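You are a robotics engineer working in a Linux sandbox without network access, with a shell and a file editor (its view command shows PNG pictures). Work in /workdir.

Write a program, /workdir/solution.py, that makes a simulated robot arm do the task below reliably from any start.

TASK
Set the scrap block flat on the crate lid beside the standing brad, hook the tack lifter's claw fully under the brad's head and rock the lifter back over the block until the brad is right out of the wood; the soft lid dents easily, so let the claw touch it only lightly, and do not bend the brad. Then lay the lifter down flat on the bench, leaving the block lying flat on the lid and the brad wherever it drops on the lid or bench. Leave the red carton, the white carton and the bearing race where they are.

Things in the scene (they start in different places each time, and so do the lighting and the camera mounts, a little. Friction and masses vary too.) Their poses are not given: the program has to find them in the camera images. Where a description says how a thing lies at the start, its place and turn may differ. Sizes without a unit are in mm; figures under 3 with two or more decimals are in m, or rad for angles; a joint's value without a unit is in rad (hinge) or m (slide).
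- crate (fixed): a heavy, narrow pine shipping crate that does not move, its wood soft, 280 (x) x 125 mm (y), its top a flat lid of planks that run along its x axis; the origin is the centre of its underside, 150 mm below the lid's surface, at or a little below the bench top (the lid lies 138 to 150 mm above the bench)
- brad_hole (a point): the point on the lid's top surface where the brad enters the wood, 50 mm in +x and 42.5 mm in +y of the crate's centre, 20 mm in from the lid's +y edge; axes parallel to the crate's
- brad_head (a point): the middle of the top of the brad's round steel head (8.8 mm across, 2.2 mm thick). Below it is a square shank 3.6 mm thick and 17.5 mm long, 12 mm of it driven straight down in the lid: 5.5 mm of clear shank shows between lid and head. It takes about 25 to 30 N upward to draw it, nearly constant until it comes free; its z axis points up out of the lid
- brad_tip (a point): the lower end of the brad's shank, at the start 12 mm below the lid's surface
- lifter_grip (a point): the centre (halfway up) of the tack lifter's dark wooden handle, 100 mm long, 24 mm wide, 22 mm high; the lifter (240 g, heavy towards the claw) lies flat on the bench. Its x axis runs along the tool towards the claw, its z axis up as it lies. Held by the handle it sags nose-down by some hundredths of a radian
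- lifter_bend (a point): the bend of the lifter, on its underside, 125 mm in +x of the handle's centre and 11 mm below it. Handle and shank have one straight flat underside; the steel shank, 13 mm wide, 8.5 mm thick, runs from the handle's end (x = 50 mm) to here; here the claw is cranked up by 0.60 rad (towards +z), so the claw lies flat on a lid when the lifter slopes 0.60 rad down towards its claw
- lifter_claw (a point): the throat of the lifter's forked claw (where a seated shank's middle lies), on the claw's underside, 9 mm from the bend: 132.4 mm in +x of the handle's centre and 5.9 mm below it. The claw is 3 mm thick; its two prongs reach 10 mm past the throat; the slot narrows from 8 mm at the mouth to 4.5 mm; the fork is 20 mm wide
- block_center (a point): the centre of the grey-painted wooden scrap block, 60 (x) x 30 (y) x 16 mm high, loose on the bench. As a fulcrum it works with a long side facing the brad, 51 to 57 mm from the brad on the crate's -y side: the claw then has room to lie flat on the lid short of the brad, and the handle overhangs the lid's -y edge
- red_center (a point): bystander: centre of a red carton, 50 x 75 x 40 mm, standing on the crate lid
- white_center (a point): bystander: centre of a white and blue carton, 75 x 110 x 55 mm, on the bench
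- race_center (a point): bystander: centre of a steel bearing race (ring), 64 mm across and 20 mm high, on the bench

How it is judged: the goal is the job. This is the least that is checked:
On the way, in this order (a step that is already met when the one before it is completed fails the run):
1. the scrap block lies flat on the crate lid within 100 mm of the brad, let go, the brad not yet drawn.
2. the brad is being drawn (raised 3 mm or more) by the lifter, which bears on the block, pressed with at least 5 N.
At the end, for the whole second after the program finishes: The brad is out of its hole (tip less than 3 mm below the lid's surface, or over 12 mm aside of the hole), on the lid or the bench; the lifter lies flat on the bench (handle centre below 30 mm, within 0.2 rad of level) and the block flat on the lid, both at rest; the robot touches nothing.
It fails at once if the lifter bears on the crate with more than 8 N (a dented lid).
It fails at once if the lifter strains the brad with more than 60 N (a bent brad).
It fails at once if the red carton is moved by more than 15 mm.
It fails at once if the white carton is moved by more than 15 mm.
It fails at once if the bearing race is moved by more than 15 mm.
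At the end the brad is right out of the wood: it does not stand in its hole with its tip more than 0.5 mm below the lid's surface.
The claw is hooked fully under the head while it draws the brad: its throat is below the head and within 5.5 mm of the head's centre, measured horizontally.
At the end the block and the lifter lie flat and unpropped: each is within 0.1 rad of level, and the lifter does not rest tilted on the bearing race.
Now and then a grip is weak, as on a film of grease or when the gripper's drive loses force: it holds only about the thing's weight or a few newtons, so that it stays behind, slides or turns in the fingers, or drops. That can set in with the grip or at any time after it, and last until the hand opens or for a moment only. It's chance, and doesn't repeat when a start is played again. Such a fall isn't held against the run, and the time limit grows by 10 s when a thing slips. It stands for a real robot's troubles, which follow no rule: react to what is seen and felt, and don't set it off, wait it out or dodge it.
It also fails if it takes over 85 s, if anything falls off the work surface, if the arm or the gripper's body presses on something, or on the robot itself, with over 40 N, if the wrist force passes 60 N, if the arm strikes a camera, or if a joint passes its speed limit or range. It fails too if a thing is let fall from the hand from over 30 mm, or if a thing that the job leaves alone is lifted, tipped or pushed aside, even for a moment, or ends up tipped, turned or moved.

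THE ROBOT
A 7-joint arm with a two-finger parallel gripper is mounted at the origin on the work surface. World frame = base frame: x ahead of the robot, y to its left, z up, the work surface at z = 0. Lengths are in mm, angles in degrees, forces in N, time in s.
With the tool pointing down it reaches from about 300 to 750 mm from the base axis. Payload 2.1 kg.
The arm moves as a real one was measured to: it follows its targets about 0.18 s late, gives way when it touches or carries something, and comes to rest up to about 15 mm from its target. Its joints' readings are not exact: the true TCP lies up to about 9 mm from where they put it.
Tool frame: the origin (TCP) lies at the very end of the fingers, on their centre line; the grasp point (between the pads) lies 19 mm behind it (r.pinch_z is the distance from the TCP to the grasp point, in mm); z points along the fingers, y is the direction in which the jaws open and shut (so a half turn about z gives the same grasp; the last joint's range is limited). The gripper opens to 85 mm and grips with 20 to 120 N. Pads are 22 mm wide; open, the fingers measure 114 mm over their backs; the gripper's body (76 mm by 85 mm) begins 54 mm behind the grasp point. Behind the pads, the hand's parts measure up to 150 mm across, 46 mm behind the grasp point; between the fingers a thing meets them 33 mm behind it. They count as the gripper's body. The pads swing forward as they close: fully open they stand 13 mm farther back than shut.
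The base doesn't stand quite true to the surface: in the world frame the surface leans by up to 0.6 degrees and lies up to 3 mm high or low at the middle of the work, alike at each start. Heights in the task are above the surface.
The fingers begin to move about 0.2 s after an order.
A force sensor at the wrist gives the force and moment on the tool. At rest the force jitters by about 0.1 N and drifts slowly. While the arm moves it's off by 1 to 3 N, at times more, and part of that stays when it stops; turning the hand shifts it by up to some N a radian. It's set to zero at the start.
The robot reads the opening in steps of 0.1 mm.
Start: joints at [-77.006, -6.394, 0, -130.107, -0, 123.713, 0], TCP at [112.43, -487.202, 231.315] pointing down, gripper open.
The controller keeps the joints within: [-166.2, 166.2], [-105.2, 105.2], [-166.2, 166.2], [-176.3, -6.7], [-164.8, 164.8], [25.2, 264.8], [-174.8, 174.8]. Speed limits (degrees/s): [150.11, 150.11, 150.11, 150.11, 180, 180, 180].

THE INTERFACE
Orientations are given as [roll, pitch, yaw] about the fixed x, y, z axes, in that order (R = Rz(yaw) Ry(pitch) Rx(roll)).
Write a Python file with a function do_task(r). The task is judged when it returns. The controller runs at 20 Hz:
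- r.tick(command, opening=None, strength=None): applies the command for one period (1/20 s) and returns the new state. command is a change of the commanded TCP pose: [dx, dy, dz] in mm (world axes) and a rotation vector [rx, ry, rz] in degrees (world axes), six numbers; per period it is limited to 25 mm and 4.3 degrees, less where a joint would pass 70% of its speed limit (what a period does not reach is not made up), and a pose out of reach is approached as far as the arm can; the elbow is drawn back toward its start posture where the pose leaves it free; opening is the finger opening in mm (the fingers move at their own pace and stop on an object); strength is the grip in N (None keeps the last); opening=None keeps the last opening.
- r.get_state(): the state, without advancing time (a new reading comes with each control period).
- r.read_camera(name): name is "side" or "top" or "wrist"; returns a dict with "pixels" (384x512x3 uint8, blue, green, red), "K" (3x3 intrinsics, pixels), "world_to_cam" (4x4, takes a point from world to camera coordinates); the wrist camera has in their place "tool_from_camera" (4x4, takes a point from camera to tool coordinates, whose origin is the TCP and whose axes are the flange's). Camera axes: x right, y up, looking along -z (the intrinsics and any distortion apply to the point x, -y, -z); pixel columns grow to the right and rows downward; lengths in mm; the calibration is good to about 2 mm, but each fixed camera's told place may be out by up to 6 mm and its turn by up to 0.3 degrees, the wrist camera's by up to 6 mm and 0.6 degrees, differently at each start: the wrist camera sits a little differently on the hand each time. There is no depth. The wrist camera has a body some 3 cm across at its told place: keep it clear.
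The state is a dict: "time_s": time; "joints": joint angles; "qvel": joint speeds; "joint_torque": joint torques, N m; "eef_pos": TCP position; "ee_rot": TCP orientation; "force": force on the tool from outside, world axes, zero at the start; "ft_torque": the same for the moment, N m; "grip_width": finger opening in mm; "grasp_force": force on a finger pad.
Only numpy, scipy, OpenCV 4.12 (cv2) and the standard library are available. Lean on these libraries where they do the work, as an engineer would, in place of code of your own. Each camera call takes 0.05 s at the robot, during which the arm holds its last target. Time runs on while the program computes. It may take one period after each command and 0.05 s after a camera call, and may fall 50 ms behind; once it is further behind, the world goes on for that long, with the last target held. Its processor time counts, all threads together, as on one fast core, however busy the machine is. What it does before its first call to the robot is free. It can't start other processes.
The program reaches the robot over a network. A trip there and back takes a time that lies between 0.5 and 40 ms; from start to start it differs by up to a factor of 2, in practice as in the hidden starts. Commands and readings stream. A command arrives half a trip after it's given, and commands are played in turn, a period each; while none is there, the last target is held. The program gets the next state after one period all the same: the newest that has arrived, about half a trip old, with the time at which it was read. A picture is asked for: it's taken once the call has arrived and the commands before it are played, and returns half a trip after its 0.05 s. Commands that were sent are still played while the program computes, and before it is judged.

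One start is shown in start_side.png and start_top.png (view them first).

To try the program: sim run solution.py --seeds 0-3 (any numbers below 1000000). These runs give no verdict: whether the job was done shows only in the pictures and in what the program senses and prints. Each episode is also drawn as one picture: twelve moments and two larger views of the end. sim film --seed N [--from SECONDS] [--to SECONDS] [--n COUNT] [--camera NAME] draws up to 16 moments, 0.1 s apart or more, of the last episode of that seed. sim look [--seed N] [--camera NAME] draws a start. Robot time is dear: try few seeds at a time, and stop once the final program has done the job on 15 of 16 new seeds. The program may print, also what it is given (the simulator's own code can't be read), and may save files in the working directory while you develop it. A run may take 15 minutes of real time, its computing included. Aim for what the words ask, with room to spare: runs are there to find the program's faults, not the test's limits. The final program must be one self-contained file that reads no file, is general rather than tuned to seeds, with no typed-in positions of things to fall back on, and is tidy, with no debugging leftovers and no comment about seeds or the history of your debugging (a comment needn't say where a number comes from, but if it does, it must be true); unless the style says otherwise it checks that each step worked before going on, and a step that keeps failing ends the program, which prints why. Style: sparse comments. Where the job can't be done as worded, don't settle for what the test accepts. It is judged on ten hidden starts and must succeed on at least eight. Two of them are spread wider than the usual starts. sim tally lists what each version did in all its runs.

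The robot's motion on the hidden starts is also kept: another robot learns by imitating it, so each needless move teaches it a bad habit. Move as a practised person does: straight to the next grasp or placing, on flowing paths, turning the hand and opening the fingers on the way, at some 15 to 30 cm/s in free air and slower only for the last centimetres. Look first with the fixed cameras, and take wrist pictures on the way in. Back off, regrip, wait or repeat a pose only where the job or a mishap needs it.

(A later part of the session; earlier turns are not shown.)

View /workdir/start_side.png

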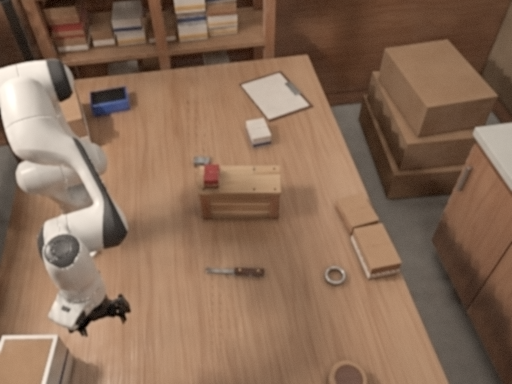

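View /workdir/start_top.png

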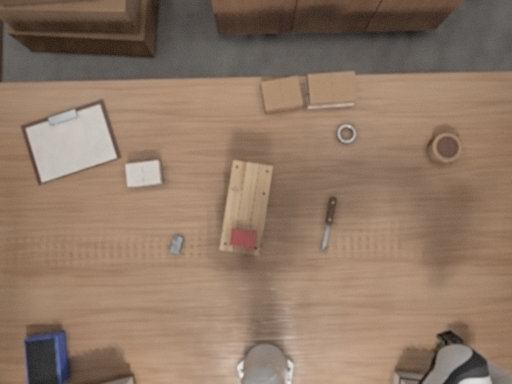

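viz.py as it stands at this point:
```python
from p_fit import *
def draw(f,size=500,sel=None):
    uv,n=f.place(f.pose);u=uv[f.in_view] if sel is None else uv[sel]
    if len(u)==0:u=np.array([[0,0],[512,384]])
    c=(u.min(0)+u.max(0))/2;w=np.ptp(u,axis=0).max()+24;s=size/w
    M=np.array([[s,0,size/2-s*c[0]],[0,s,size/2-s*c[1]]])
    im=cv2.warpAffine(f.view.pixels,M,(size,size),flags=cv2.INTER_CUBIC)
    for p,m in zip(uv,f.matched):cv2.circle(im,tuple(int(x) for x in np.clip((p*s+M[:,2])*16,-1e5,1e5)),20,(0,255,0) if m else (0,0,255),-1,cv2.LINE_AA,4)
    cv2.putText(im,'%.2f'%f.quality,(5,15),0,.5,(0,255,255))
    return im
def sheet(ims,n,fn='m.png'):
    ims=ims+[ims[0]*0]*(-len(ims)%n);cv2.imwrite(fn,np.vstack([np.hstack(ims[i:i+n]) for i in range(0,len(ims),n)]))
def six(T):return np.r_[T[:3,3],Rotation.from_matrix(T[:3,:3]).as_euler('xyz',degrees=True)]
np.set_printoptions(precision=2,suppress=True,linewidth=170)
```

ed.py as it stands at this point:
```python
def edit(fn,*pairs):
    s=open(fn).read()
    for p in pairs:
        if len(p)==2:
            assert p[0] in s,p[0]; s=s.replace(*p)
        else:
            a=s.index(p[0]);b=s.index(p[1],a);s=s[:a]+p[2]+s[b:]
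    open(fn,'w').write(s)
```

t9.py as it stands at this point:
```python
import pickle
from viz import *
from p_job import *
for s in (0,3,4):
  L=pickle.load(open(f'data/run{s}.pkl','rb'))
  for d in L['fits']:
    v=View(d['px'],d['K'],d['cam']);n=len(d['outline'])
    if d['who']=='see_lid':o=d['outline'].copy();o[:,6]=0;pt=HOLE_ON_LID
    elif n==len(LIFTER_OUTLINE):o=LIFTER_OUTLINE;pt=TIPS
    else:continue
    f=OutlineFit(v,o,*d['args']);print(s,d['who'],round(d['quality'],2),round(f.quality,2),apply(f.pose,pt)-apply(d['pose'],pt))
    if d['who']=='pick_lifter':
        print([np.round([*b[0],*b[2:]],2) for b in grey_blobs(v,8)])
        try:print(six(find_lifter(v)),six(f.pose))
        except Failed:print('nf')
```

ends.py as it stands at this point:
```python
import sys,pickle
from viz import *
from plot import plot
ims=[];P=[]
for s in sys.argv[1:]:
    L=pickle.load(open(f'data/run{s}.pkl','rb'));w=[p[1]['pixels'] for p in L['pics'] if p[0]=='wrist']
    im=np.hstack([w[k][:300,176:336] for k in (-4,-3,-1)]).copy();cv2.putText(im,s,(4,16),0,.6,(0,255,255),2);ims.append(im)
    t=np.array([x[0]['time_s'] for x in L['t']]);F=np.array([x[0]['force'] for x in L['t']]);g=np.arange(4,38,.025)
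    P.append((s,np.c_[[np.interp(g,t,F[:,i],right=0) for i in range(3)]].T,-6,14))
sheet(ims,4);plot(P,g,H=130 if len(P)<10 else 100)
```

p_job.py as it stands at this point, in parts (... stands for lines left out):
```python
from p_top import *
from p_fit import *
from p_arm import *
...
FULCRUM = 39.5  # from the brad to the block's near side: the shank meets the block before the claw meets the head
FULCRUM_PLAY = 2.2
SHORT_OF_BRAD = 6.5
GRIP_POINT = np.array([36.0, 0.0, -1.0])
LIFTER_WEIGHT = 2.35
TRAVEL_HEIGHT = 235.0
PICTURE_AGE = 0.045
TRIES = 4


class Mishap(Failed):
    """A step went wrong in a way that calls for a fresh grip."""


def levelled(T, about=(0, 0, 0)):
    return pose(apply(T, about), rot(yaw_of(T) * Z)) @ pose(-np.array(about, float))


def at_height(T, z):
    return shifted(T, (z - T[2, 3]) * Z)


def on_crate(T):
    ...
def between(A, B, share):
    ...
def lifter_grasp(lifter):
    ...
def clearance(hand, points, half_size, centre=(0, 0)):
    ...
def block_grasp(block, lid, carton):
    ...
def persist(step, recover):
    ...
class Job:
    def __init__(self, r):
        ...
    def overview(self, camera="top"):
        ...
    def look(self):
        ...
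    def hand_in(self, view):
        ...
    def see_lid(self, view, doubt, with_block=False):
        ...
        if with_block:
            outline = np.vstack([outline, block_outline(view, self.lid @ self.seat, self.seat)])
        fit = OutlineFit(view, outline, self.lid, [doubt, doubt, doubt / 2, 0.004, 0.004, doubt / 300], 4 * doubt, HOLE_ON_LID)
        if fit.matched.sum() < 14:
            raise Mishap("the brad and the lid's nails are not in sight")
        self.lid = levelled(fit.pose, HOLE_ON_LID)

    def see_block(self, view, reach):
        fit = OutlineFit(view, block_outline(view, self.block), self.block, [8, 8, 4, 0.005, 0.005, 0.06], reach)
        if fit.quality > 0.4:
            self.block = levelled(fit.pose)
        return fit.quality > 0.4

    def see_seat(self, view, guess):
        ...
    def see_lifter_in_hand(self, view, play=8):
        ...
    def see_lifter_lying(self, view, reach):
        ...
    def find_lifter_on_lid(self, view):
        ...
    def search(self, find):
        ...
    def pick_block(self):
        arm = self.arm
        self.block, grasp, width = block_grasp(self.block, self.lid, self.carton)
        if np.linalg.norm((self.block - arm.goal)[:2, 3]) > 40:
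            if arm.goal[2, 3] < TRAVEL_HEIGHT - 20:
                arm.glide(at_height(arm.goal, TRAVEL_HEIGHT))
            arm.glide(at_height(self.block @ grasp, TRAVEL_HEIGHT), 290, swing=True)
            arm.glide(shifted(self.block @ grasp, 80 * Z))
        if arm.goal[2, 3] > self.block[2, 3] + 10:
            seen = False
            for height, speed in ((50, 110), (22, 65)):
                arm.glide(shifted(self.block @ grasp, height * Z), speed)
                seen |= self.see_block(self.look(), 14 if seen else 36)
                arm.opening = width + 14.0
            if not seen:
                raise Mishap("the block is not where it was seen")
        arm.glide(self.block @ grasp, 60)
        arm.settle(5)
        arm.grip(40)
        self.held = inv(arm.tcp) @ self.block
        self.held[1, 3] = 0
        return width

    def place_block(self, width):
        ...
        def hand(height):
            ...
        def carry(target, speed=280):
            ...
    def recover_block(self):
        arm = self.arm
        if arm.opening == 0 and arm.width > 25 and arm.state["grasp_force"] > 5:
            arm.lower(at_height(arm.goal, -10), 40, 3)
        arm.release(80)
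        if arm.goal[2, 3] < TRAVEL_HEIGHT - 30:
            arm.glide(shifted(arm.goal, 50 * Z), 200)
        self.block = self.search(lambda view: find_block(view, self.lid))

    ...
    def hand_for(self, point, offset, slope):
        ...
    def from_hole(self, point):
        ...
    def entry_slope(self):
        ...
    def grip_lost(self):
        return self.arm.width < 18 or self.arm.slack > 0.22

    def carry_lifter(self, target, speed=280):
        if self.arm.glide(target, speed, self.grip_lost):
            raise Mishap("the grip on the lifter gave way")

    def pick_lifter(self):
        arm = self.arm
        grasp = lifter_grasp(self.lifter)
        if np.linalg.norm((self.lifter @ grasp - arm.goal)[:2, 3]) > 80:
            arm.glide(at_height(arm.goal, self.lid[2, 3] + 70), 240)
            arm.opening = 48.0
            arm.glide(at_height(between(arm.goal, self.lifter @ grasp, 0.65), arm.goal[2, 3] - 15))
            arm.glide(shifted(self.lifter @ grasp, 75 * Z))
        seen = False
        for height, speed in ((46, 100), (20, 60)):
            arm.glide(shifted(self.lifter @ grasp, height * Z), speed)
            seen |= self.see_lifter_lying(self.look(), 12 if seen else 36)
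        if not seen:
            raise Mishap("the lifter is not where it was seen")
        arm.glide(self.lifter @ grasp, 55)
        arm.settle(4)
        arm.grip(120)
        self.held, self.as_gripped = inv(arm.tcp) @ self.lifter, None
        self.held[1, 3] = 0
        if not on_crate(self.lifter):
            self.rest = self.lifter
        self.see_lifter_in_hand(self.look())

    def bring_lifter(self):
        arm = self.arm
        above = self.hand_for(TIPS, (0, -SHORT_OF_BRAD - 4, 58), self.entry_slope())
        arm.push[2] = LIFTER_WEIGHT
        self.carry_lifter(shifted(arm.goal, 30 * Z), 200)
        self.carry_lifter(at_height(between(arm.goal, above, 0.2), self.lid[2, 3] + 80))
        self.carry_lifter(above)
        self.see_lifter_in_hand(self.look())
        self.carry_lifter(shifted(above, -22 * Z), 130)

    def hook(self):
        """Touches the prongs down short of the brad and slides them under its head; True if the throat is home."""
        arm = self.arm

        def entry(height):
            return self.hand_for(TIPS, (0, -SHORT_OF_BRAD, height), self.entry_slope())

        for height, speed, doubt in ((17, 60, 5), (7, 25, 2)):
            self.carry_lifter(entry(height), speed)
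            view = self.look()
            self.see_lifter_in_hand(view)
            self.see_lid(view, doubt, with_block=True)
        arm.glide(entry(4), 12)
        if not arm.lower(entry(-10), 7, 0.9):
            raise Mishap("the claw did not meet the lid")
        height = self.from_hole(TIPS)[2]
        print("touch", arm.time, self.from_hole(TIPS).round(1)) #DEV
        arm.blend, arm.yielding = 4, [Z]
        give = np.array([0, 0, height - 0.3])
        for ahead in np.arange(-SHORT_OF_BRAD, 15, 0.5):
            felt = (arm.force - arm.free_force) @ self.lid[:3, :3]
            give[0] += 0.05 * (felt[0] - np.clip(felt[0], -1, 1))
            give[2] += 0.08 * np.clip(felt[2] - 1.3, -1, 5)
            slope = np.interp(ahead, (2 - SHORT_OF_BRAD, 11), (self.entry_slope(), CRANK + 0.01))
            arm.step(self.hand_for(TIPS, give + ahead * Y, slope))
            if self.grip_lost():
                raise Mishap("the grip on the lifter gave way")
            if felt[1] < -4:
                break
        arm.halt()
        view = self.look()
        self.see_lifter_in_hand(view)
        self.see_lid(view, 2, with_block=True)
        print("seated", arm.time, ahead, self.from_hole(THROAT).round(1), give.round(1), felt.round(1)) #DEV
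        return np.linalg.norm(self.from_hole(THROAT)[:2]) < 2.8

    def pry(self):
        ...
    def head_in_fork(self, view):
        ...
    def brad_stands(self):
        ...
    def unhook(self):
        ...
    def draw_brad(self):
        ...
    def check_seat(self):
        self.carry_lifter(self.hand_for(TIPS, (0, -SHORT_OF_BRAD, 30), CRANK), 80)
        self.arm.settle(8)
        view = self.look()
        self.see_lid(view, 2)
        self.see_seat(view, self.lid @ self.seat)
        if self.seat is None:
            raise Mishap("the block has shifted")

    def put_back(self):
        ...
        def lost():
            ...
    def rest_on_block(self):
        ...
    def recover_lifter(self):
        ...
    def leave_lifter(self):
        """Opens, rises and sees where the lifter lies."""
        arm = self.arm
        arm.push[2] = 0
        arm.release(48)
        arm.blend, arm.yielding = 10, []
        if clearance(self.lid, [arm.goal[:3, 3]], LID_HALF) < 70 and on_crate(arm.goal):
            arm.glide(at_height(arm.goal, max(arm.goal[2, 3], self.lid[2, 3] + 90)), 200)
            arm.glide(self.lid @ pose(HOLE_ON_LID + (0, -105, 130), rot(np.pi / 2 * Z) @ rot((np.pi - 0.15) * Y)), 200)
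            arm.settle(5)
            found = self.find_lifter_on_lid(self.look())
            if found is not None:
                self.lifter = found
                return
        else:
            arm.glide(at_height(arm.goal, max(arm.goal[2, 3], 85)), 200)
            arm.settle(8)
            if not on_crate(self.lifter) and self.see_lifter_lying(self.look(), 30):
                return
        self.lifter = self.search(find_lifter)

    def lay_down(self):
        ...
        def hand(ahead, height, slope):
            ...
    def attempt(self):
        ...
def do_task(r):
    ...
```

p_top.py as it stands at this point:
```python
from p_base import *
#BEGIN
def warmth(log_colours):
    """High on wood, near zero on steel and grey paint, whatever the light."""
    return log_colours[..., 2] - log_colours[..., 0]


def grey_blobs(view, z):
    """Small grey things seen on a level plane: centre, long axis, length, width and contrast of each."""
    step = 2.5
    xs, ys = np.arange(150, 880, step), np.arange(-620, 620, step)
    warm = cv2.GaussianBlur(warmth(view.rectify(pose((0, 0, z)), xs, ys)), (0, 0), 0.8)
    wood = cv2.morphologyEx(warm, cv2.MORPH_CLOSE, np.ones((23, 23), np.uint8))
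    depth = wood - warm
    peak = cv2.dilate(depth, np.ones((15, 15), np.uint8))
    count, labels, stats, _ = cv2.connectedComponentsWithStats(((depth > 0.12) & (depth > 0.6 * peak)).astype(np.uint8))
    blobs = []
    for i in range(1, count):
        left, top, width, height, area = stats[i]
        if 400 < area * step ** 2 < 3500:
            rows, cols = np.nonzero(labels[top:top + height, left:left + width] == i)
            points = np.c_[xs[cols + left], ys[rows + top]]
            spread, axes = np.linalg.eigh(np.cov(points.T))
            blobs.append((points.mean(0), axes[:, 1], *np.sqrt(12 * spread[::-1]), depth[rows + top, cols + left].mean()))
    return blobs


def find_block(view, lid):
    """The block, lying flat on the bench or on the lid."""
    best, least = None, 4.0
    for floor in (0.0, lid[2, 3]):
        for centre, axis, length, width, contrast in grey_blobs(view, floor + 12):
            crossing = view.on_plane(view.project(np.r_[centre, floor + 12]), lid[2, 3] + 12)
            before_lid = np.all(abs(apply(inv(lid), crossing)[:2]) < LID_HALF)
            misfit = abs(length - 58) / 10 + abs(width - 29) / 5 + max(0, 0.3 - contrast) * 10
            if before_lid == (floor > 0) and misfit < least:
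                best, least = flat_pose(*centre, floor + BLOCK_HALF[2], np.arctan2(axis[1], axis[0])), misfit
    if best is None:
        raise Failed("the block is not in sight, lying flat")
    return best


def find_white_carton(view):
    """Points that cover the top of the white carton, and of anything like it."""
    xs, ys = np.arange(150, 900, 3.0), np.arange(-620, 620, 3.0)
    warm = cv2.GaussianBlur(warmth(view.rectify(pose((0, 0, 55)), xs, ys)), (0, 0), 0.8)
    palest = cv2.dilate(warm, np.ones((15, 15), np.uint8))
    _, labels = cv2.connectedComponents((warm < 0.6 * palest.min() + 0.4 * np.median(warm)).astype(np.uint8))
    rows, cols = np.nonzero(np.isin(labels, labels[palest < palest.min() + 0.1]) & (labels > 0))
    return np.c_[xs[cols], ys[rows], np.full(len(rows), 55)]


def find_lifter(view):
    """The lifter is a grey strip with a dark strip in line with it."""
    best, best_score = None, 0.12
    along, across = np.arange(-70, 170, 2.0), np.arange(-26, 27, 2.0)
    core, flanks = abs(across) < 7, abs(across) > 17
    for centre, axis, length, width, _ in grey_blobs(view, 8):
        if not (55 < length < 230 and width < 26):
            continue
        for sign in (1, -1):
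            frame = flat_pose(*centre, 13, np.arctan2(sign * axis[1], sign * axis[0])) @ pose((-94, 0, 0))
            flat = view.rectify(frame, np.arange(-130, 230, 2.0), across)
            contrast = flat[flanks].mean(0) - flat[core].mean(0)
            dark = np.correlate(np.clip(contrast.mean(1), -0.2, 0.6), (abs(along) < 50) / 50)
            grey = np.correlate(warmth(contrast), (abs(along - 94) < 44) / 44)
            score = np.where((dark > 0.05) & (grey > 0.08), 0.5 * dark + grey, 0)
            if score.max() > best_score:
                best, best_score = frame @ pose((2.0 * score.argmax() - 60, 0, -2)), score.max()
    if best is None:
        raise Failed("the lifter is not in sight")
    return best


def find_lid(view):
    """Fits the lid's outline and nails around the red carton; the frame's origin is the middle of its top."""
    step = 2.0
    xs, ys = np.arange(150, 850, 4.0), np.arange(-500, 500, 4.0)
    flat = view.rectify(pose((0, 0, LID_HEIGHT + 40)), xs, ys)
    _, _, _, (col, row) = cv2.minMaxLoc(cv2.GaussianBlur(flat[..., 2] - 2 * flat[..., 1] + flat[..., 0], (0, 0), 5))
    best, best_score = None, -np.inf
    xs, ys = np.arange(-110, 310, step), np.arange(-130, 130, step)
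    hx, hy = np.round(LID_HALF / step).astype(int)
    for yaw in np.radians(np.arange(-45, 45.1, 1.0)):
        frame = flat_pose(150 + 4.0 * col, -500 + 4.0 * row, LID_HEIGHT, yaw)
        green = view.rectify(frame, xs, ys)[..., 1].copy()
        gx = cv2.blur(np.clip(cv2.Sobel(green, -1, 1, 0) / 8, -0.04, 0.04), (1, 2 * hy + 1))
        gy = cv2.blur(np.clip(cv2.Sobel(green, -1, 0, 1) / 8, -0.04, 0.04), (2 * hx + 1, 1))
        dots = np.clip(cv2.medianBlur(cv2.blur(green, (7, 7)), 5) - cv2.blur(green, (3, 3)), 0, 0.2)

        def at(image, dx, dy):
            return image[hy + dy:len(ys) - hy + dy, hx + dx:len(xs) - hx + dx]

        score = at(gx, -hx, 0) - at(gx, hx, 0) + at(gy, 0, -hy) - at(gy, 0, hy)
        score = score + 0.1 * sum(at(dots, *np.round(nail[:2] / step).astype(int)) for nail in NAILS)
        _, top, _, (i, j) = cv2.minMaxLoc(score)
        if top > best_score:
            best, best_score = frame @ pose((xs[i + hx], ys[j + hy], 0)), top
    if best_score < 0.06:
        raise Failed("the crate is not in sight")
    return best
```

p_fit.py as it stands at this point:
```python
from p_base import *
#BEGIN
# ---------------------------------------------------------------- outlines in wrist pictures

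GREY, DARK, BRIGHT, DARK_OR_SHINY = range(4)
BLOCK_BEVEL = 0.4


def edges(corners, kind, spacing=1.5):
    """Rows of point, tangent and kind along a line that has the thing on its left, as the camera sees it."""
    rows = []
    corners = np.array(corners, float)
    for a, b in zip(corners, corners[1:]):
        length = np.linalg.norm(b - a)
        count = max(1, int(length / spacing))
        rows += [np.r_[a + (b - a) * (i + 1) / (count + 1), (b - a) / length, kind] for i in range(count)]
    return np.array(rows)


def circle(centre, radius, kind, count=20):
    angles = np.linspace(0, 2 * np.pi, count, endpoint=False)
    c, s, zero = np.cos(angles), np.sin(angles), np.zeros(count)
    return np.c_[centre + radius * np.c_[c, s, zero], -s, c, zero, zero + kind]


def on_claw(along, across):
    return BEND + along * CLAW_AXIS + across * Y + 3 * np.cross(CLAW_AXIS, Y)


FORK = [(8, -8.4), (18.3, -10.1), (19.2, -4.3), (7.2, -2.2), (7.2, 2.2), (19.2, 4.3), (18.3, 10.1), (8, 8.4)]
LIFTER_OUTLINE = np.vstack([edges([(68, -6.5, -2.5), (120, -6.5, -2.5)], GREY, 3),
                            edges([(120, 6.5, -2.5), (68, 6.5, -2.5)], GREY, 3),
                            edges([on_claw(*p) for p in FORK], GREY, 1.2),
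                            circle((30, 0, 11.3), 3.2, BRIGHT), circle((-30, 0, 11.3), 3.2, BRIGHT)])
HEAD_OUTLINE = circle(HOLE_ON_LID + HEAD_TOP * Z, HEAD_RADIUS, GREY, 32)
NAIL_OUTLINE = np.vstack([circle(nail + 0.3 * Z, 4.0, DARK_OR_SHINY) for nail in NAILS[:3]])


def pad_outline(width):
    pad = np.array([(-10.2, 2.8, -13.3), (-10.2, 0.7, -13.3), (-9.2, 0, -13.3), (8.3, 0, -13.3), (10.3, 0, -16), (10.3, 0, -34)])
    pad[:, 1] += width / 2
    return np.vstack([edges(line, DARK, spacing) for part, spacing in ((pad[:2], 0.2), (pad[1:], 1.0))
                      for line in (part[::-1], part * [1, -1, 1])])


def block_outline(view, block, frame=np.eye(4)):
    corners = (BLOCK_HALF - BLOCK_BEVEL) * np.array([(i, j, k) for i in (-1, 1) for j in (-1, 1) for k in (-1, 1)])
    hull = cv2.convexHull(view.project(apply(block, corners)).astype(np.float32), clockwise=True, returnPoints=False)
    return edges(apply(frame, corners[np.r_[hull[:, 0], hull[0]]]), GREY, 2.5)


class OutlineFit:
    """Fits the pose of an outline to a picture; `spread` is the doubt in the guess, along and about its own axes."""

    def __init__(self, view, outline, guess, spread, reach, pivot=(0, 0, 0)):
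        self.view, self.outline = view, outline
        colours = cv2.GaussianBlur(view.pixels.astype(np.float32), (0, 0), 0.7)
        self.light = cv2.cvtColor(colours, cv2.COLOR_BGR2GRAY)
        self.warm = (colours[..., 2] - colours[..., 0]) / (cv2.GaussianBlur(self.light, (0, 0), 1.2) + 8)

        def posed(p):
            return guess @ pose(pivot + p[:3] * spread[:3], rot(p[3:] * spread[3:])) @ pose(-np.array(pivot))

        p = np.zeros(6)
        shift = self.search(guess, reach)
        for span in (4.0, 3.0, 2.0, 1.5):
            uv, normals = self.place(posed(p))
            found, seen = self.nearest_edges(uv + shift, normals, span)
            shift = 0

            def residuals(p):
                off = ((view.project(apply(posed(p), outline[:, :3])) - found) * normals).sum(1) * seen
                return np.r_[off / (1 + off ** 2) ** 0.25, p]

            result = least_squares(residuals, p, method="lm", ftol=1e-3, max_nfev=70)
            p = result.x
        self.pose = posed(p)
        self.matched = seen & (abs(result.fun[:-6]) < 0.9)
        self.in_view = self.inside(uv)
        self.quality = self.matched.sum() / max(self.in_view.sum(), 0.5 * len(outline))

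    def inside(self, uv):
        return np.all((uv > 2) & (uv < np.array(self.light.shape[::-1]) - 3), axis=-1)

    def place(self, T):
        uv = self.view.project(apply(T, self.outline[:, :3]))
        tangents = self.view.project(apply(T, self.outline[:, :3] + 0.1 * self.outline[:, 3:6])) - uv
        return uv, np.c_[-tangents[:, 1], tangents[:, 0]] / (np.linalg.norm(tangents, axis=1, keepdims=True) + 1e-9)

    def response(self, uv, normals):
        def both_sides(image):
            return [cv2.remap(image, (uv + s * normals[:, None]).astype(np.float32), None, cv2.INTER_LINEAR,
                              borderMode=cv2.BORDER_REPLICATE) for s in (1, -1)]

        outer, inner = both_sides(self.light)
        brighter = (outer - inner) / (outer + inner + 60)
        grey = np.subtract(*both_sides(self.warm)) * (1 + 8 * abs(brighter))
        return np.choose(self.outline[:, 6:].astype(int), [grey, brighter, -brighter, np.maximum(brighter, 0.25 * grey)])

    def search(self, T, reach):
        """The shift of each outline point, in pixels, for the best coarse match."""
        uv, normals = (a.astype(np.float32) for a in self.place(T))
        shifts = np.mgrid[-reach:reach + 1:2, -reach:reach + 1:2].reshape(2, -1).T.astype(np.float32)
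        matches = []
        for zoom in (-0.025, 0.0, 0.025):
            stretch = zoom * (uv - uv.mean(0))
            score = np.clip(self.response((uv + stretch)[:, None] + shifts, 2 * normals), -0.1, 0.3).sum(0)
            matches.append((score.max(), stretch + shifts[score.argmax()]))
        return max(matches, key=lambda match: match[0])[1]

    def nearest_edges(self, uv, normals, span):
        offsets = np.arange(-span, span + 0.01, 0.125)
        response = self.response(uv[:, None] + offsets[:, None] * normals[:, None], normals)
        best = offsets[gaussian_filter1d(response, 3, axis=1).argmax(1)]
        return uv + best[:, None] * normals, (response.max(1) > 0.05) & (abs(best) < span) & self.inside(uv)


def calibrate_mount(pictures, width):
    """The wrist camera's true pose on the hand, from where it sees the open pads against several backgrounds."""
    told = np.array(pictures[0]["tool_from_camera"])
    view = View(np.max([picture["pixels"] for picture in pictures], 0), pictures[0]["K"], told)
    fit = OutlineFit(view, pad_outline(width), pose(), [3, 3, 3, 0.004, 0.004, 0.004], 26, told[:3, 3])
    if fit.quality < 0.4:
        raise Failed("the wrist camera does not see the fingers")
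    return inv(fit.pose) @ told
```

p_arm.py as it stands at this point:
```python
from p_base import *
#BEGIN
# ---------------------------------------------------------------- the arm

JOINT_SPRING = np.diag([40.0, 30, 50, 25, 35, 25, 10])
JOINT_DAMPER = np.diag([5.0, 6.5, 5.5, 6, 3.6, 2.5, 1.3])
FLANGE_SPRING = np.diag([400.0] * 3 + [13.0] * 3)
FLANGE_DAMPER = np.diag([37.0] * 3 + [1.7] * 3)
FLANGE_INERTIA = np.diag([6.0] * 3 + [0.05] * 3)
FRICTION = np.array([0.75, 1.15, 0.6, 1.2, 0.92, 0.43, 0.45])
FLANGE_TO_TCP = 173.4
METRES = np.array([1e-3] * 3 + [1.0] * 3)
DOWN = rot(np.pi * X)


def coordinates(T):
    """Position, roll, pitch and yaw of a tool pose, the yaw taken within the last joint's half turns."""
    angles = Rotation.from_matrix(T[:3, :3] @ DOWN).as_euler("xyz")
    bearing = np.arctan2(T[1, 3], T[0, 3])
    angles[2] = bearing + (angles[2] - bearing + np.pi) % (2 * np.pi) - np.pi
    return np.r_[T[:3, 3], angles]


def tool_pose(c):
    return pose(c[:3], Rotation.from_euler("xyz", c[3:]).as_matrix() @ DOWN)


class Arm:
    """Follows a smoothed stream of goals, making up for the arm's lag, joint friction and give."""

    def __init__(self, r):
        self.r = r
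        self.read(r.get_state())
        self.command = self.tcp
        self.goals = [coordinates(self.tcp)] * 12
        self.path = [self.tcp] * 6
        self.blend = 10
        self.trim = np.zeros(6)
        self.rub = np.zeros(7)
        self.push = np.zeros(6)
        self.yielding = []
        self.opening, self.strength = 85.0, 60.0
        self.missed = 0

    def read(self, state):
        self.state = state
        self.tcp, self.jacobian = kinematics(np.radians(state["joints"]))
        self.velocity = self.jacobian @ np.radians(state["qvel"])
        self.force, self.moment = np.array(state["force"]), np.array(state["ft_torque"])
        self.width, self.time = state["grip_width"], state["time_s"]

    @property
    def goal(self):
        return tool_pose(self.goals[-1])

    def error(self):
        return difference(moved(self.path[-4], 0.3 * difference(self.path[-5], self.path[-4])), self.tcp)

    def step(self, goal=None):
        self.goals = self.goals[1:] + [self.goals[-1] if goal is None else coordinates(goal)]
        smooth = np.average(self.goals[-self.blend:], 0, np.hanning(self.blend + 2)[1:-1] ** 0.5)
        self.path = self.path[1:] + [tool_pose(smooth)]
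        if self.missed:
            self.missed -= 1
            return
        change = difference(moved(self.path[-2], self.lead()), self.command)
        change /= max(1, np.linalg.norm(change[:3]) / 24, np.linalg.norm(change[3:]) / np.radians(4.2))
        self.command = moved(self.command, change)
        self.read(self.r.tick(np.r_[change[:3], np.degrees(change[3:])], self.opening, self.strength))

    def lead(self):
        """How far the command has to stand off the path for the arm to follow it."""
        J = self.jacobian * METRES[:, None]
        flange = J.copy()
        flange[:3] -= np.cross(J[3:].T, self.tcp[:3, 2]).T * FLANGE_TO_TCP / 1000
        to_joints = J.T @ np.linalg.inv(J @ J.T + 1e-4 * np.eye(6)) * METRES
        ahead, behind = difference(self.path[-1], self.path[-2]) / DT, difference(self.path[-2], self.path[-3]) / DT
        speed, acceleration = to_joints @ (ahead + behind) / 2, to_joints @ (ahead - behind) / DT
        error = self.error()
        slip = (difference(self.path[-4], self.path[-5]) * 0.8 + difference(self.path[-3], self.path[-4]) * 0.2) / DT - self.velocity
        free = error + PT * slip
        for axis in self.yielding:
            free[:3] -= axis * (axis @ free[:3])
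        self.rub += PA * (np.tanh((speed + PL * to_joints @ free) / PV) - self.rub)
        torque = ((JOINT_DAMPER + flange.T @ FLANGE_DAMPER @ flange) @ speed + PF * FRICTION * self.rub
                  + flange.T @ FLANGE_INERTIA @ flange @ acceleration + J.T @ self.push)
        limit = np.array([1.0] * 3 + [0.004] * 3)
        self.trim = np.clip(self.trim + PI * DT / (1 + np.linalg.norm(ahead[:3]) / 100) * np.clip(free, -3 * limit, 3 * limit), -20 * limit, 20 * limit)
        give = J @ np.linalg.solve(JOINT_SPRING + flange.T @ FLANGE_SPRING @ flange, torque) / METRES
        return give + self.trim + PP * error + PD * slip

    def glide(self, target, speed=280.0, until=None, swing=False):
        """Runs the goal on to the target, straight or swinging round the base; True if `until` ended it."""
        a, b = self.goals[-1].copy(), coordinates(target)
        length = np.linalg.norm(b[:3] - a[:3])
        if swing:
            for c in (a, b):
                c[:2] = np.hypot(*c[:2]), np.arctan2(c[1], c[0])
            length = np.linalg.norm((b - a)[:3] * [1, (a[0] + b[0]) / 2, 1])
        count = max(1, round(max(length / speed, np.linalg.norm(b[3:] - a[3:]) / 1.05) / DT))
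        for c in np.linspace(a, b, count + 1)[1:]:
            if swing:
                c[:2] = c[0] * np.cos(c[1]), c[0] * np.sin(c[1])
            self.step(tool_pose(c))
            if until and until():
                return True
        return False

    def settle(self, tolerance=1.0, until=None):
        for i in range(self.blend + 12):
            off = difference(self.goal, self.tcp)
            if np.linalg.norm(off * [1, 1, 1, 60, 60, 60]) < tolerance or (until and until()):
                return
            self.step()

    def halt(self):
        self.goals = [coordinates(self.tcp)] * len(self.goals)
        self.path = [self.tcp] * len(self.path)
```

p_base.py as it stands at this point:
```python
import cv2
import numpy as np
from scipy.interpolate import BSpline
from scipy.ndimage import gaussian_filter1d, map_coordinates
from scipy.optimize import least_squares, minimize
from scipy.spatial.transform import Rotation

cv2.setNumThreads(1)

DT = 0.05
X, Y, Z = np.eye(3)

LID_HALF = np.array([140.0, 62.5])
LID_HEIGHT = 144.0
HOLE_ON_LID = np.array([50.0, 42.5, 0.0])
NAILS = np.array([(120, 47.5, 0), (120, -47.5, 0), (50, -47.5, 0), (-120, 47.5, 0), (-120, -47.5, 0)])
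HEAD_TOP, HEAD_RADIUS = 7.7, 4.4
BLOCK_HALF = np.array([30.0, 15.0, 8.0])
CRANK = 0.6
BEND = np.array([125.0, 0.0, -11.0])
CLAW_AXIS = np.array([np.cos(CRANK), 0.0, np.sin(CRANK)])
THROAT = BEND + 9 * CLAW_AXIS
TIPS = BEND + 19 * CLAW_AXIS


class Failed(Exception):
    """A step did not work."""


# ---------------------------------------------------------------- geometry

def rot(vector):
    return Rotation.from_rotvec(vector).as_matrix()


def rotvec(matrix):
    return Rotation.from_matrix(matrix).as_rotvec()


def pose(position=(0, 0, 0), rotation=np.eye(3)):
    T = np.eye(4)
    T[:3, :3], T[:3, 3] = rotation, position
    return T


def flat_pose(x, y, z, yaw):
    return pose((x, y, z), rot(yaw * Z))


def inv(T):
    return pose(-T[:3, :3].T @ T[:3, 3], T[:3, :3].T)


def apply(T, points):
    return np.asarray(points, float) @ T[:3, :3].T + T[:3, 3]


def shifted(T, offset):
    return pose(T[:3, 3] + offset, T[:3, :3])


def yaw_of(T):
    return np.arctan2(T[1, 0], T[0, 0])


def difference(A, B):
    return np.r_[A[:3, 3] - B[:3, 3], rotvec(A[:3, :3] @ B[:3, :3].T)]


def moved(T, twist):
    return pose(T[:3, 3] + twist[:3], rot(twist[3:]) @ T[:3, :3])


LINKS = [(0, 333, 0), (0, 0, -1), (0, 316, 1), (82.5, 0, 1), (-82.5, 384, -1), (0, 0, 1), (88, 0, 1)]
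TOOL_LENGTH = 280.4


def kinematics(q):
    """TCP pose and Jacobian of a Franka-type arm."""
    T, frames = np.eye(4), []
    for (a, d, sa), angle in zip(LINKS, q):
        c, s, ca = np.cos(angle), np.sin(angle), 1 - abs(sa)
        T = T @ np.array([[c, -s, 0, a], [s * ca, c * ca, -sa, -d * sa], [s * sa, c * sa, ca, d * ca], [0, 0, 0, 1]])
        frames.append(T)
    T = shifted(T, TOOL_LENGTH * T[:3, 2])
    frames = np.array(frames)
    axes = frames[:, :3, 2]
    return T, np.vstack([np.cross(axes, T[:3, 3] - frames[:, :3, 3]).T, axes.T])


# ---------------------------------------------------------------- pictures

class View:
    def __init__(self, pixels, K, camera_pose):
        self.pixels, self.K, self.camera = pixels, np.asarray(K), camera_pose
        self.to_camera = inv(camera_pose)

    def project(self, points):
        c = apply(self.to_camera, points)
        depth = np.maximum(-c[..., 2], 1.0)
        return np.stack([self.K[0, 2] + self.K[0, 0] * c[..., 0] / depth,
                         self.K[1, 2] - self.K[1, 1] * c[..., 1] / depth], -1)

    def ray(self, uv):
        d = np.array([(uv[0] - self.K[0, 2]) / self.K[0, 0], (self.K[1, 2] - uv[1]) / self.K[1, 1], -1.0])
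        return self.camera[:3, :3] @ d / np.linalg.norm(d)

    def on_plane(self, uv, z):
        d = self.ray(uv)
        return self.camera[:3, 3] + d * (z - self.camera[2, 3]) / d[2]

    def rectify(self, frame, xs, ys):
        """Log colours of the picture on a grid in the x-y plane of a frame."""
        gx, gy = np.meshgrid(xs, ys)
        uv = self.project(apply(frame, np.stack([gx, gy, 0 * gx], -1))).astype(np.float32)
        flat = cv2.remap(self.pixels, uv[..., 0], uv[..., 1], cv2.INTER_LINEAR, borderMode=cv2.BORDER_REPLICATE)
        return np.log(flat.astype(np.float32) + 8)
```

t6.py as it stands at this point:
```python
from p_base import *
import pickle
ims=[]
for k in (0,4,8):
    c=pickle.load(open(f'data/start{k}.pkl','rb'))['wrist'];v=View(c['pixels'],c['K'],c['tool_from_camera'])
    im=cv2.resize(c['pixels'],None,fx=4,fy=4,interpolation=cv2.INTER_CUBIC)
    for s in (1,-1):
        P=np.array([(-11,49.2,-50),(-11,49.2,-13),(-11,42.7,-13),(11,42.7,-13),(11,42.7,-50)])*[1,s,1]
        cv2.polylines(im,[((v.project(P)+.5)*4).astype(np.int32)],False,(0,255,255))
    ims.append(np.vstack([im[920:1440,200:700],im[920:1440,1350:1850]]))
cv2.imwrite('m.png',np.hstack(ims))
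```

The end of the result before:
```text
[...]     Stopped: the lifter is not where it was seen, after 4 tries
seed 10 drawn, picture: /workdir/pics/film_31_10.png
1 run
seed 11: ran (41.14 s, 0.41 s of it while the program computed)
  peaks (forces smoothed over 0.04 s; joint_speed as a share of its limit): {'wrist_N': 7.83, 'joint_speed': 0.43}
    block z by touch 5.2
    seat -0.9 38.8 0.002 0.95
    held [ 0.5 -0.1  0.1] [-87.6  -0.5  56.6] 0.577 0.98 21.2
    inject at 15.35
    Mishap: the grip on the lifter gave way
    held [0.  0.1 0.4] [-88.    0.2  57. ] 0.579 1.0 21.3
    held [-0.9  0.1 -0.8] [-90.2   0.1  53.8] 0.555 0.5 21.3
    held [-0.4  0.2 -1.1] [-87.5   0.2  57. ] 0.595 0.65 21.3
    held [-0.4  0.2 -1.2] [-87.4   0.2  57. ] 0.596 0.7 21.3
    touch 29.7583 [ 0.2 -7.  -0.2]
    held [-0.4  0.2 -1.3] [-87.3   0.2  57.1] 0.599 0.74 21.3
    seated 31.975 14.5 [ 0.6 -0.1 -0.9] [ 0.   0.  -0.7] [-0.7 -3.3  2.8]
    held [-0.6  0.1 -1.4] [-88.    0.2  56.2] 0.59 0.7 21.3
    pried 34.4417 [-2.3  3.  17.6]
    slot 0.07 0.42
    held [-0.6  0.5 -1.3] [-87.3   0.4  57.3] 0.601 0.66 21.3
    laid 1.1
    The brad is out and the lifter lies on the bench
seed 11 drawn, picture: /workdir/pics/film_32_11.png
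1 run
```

```bash
cd /workdir; python3 - <<'E'
import pickle
from viz import *
ims=[]
def show(s,f):
    L=pickle.load(open(f'data/run{s}.pkl','rb'))
    for n,p in enumerate(L['pics']):
        if f(p[3]['time_s']):
            im=p[1]['pixels'].copy();F=[d for d in L['fits'] if d['n']==n and len(d['outline'])==len(LIFTER_OUTLINE)];txt=''
            if F:
                d=max(F,key=lambda d:d['quality']);uv=View(im,d['K'],d['cam']).project(apply(d['pose'],d['outline'][:,:3]));txt='%s %.2f'%(d['who'],d['quality']);print(s,p[3]['time_s'],txt,six(d['pose']))
                for u,m in zip(uv,d['matched']):cv2.circle(im,tuple(int(x) for x in u.round()),1,(0,255,0) if m else (0,0,255),-1)
            cv2.putText(im,'%d %.1f '%(s,p[3]['time_s'])+txt,(4,370),0,.6,(0,255,255),2);ims.append(im)
show(10,lambda t:17<t<27);show(11,lambda t:27<t<27.8);show(9,lambda t:34<t<39)
sheet(ims,4)
E
```

View /workdir/m.png

```text
10 17.475 see_lifter_in_hand 0.62 [534.29  17.72 289.     0.85  45.76  81.36]
10 17.8917 see_lifter_in_hand 0.65 [535.13  20.1  268.48  -0.19  45.88  80.32]
10 22.2 find_lifter_on_lid 0.29 [572.34 -14.56 169.12   0.02  -8.14  96.88]
10 26.7083 see_lifter_lying 0.00 [ 156.77 -366.56   11.      0.      0.     76.12]
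11 27.3167 see_lifter_in_hand 0.50 [523.95 -88.84 288.14   0.12  34.32  87.72]
9 34.125 see_lifter_in_hand 0.79 [558.59  55.96 196.51   0.11  17.29  98.42]
9 35.5333 find_lifter_on_lid 0.87 [558.83  57.01 209.59  -0.1   21.89  98.33]
9 36.0583 see_lifter_lying 0.85 [558.9   58.26 207.95  -0.1   21.86  98.32]
9 36.525 see_lifter_lying 0.73 [558.68  58.1  207.28  -0.1   21.75  98.35]
9 37.7333 see_lifter_in_hand 0.74 [559.14  57.98 206.79  -0.07  21.01  98.51]
```

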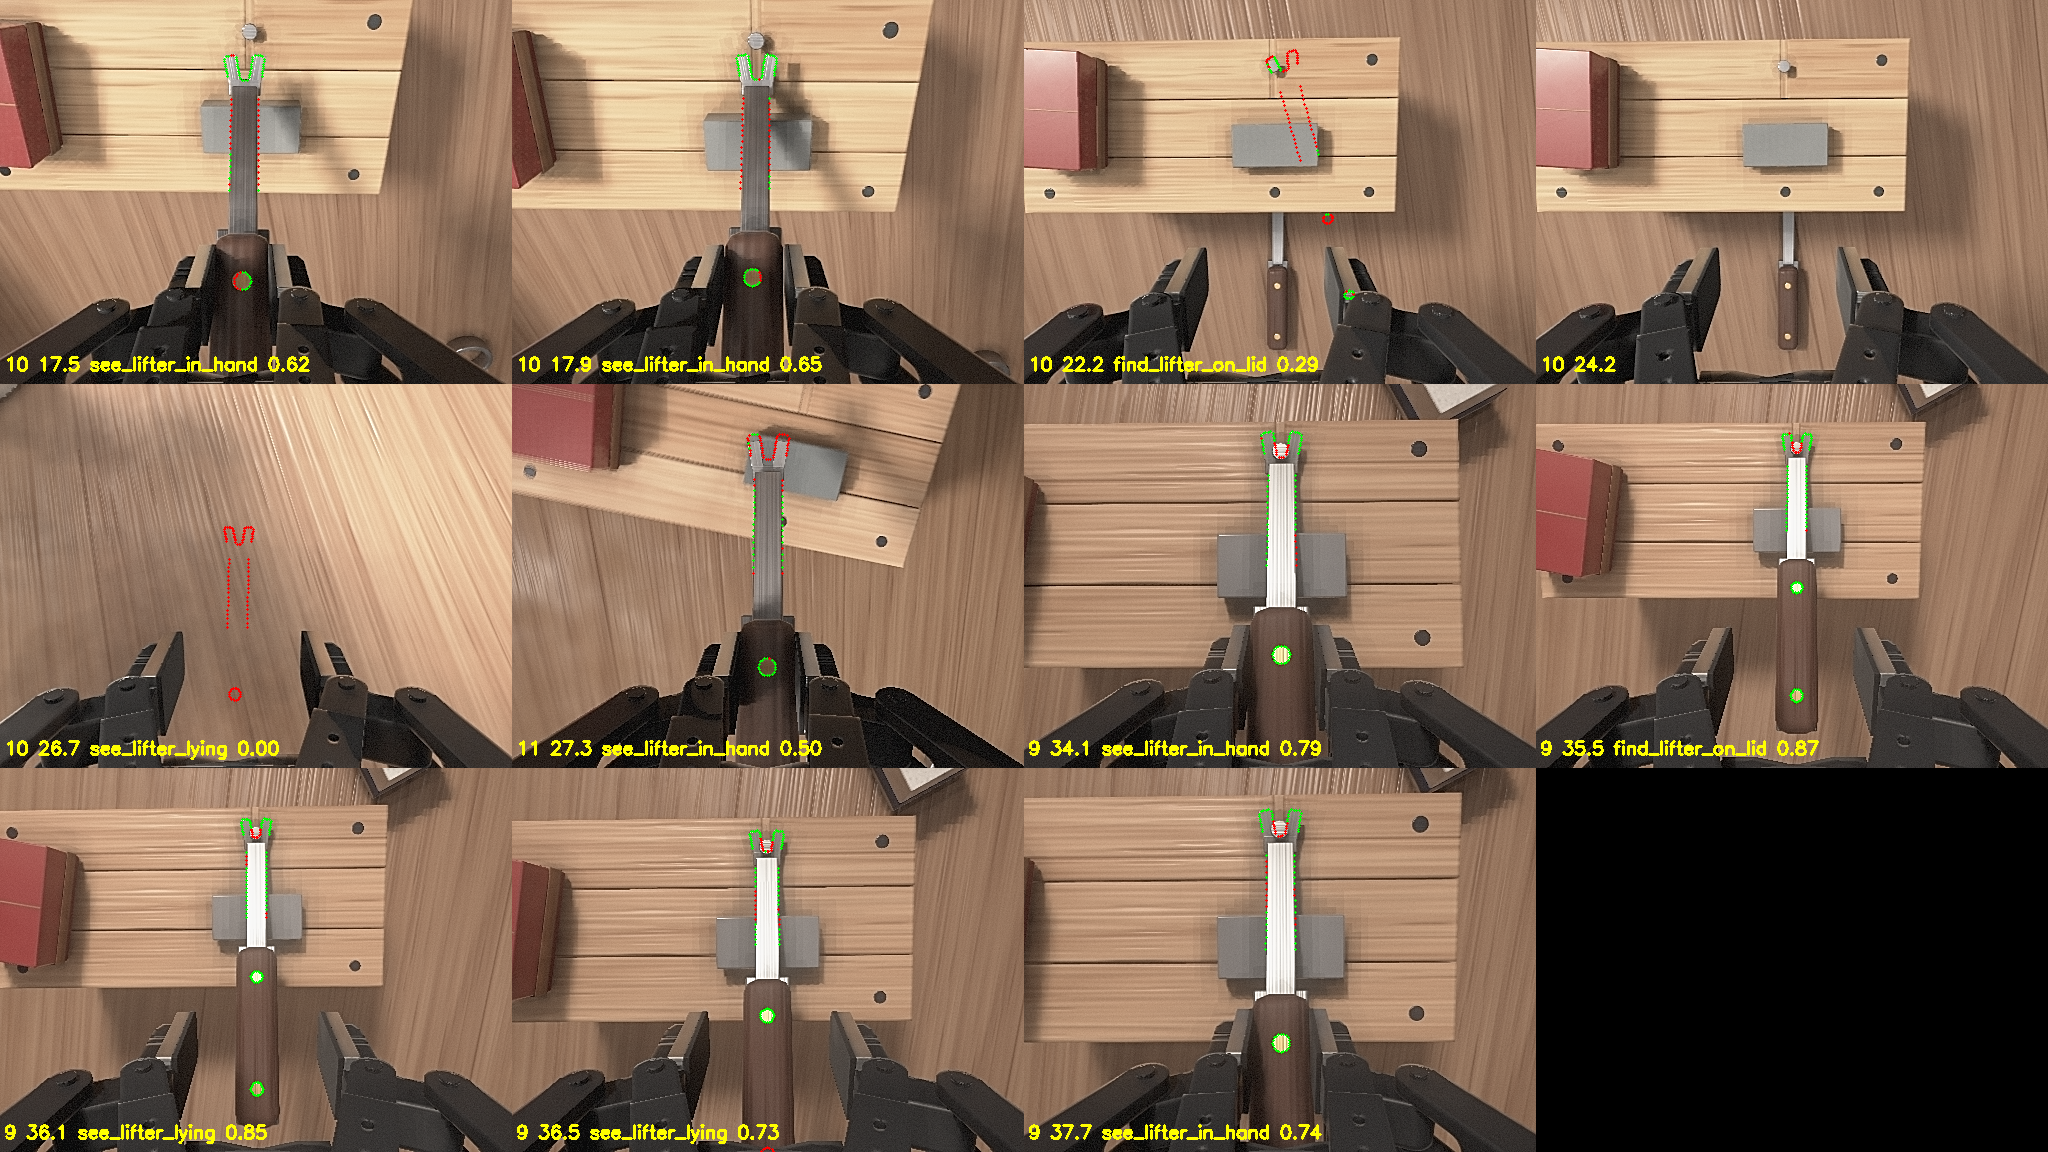

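```bash
cd /workdir; python3 - <<'E'
from ed import edit
edit('p_base.py',("    def ray(","    def shows(self, points):\n        uv = self.project(points)\n        return np.all((uv > 0) & (uv < self.pixels.shape[1::-1]))\n\n    def ray("),
('''work."""
''','''work."""


class Mishap(Failed):
    """A step went wrong in a way that a fresh grip may put right."""
'''))
edit('p_top.py',("            spread, axes","            if not view.shows(np.c_[points, np.full(area, z)]):\n                continue\n            spread, axes"),
("    best, best_score = None, 0.12","    best, best_score = None, 0.2"),
("            flat = view.rectify(frame, np.arange(-130","            if not view.shows(apply(frame, -40 * X)):\n                continue\n            flat = view.rectify(frame, np.arange(-130"))
edit('p_fit.py',("GREY, DARK, BRIGHT, DARK_OR_SHINY = range(4)","GREY, STEEL, DARK, BRIGHT, DARK_OR_SHINY = range(5)"),("-2.5)], GREY","-2.5)], STEEL"),("FORK], GREY","FORK], STEEL"),
("return np.choose(self.outline[:, 6:].astype(int), [grey, brighter, -brighter, np.maximum(brighter, 0.25 * grey)])","by_kind = [grey, grey + 0.6 * abs(brighter), brighter, -brighter, np.maximum(brighter, 0.25 * grey)]\n        return np.choose(self.outline[:, 6:].astype(int), by_kind)"))
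edit('p_arm.py',("            if until and until():\n                return True","            if np.linalg.norm(self.force) > 25:\n                self.halt()\n                raise Mishap(\"the hand ran into something\")\n            if until and until():\n                return True"))
edit('p_job.py',("class Mishap","def levelled",""),
("    def search","        high =",'''    def search(self, find, cameras):
        """Finds a thing that got away, taking the arm out of the top camera's way if need be."""
        arm = self.arm
        for camera in cameras:
            with suppress(Failed):
                return find(self.overview(camera))
'''),
("        self.block = self.search(lambda view: find_block(view, self.lid))","""        arm.settle(8)
        with suppress(Failed):
            view = self.look()
            self.block = find_block(view, self.lid)
            if self.see_block(view, 20, least_quality=0.6):
                return
        self.block = self.search(lambda top: find_block(top, self.lid), ["top"])"""),
("def see_block(self, view, reach):","def see_block(self, view, reach, least_quality=0.4):"),("        if fit.quality > 0.4:\n            self.block = levelled(fit.pose)\n        return fit.quality > 0.4\n","        if fit.quality > least_quality:\n            self.block = levelled(fit.pose)\n        return fit.quality > least_quality\n"),
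("        self.lifter = self.search(find_lifter)\n","""        self.lifter = self.search(find_lifter, ["top", "side"])
        self.approach_lifter()
        arm.settle(15)
        if not self.see_lifter_lying(self.look(), 50):
            raise Failed("the lifter does not lie flat where it fell")
"""),
("    def pick_lifter","        seen = False\n        for height, speed in ((46",'''    def approach_lifter(self):
        arm = self.arm
        above = shifted(self.lifter @ lifter_grasp(self.lifter), 75 * Z)
        if np.linalg.norm((above - arm.goal)[:2, 3]) > 80:
            arm.glide(at_height(arm.goal, max(arm.goal[2, 3], self.lid[2, 3] + 70)), 240)
            arm.opening = 48.0
            arm.glide(at_height(between(arm.goal, above, 0.65), arm.goal[2, 3] - 12))
        if arm.goal[2, 3] > above[2, 3] + 15:
            arm.glide(above)

    def pick_lifter(self):
        arm = self.arm
        grasp = lifter_grasp(self.lifter)
        self.approach_lifter()
'''),
("        if not on_crate(self.lifter):\n            self.rest","        if np.linalg.norm(apply(self.lifter, TIPS) - apply(self.rest, TIPS)) < 40:\n            self.rest"),
("        self.carry_lifter(shifted(arm.goal, 30 * Z), 200)","        self.carry_lifter(above)","""        cramped = clearance(self.lid, apply(self.lifter, [TIPS, -50 * X]), LID_HALF) < 70
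        away = np.sign(apply(inv(self.lid), arm.goal[:3, 3])[1]) * self.lid[:3, 1]
        self.carry_lifter(shifted(arm.goal, 30 * Z + (20 * away if cramped else 0)), 200)
        self.carry_lifter(at_height(between(arm.goal, above, 0 if cramped else 0.2), self.lid[2, 3] + 80))
"""),
("        self.carry_lifter(shifted(above, -22","        self.held = self.as_gripped\n        self.carry_lifter(shifted(above, -22"),
("entry(-10), 7, 0.9)","entry(-10), 7, 0.9, self.grip_lost)"),("the claw did not meet the lid","the claw did not come down on the lid"))
edit('p_base.py',("import cv2\n","from contextlib import suppress\n\nimport cv2\n"),("from scipy.interpolate import BSpline\n",""),(", map_coordinates",""),(", minimize",""))
E
cat > t9.py <<'E'
import pickle,glob
from viz import *
import p_top
src=open('p_top.py').read().replace('''not in sight")
    return best


def find_lid''','''not in sight")
    return np.r_[six(best)[[0,1,5]],best_score]


def find_lid''');exec(src)
def fl(c):
    try:return find_lifter(View(c['pixels'],c['K'],inv(c['world_to_cam'])))
    except Failed:return None
for k in range(16):
    d=pickle.load(open(f'data/start{k}.pkl','rb'));a=fl(d['top']);b=fl(d['side']);o=[]
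    for n in ('top','side'):
        c=d[n];v=View(c['pixels'],c['K'],inv(c['world_to_cam']));u=v.project(apply(flat_pose(a[0],a[1],8,np.radians(a[2])),[(-60,0,0),(150,0,0)])).astype(int)
        m=np.zeros((384,512),np.uint8);cv2.line(m,u[0].tolist(),u[1].tolist(),1,18);c['pixels']=cv2.inpaint(c['pixels'],m,3,cv2.INPAINT_TELEA);o.append(fl(c))
    print(k,a,b,'hidden:',o)
for s in (1,2,5,6,7,8,9,10,11,12):
  L=pickle.load(open(f'data/run{s}.pkl','rb'));print(s,end=': ')
  for d in L['fits']:
    if len(d['outline'])==len(LIFTER_OUTLINE) and (d['who']!='find_lifter_on_lid' or d['quality']>.24):
        f=OutlineFit(View(d['px'],d['K'],d['cam']),LIFTER_OUTLINE,*d['args']);print('%.2f>%.2f(%.1f)'%(d['quality'],f.quality,np.linalg.norm(apply(f.pose,TIPS)-apply(d['pose'],TIPS))),end=' ')
  print()
E
python3 t9.py
```

```text
0 [ 593.27 -182.79 -174.29    0.4 ] [ 581.78 -186.93 -176.12    0.43] hidden: [None, array([ 874.17, -112.71,  -89.22,    0.28])]
1 [ 538.7  -252.16  161.3     0.35] [ 541.83 -268.81  158.96    0.38] hidden: [array([ 872.29, -116.1 ,  -88.84,    0.2 ]), None]
2 [ 526.82 -239.92 -171.38    0.3 ] [ 535.74 -235.16 -172.12    0.31] hidden: [None, None]
3 [ 632.29 -310.89 -156.22    0.35] [ 635.51 -309.52 -155.85    0.31] hidden: [None, None]
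4 [ 541.42 -188.68  174.55    0.37] [671.76 241.42  81.53   0.28] hidden: [array([ 873.67, -119.04,  -89.14,    0.22]), array([671.76, 241.42,  81.53,   0.28])]
5 [ 472.91 -257.53 -159.87    0.38] [ 473.97 -261.06 -162.98    0.44] hidden: [None, None]
6 [ 582.63 -124.55 -141.88    0.32] [ 588.67 -119.77 -141.94    0.34] hidden: [None, None]
7 [ 606.98 -220.02 -163.25    0.46] [ 604.64 -215.32 -163.29    0.38] hidden: [None, None]
8 [ 608.62 -387.27 -173.15    0.41] [ 606.56 -390.86 -173.58    0.37] hidden: [None, array([ 874.5 , -125.2 ,  -88.99,    0.22])]
9 [ 539.69 -166.35 -172.21    0.36] [ 528.12 -167.06 -174.2     0.35] hidden: [None, array([ 873.15, -110.35,  -88.61,    0.25])]
10 [ 501.42 -261.6  -158.8     0.29] [ 495.33 -257.26 -159.7     0.25] hidden: [None, None]
11 [ 451.89 -363.86  176.68    0.35] [ 459.21 -361.66  176.19    0.3 ] hidden: [None, None]
12 [ 620.08 -360.06  177.77    0.27] [ 614.7  -367.33  176.03    0.33] hidden: [None, None]
Traceback (most recent call last):
  File "/workdir/t9.py", line 19, in <module>
    c=d[n];v=View(c['pixels'],c['K'],inv(c['world_to_cam']));u=v.project(apply(flat_pose(a[0],a[1],8,np.radians(a[2])),[(-60,0,0),(150,0,0)])).astype(int)
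                                                                                         ~^^^
TypeError: 'NoneType' object is not subscriptable
```

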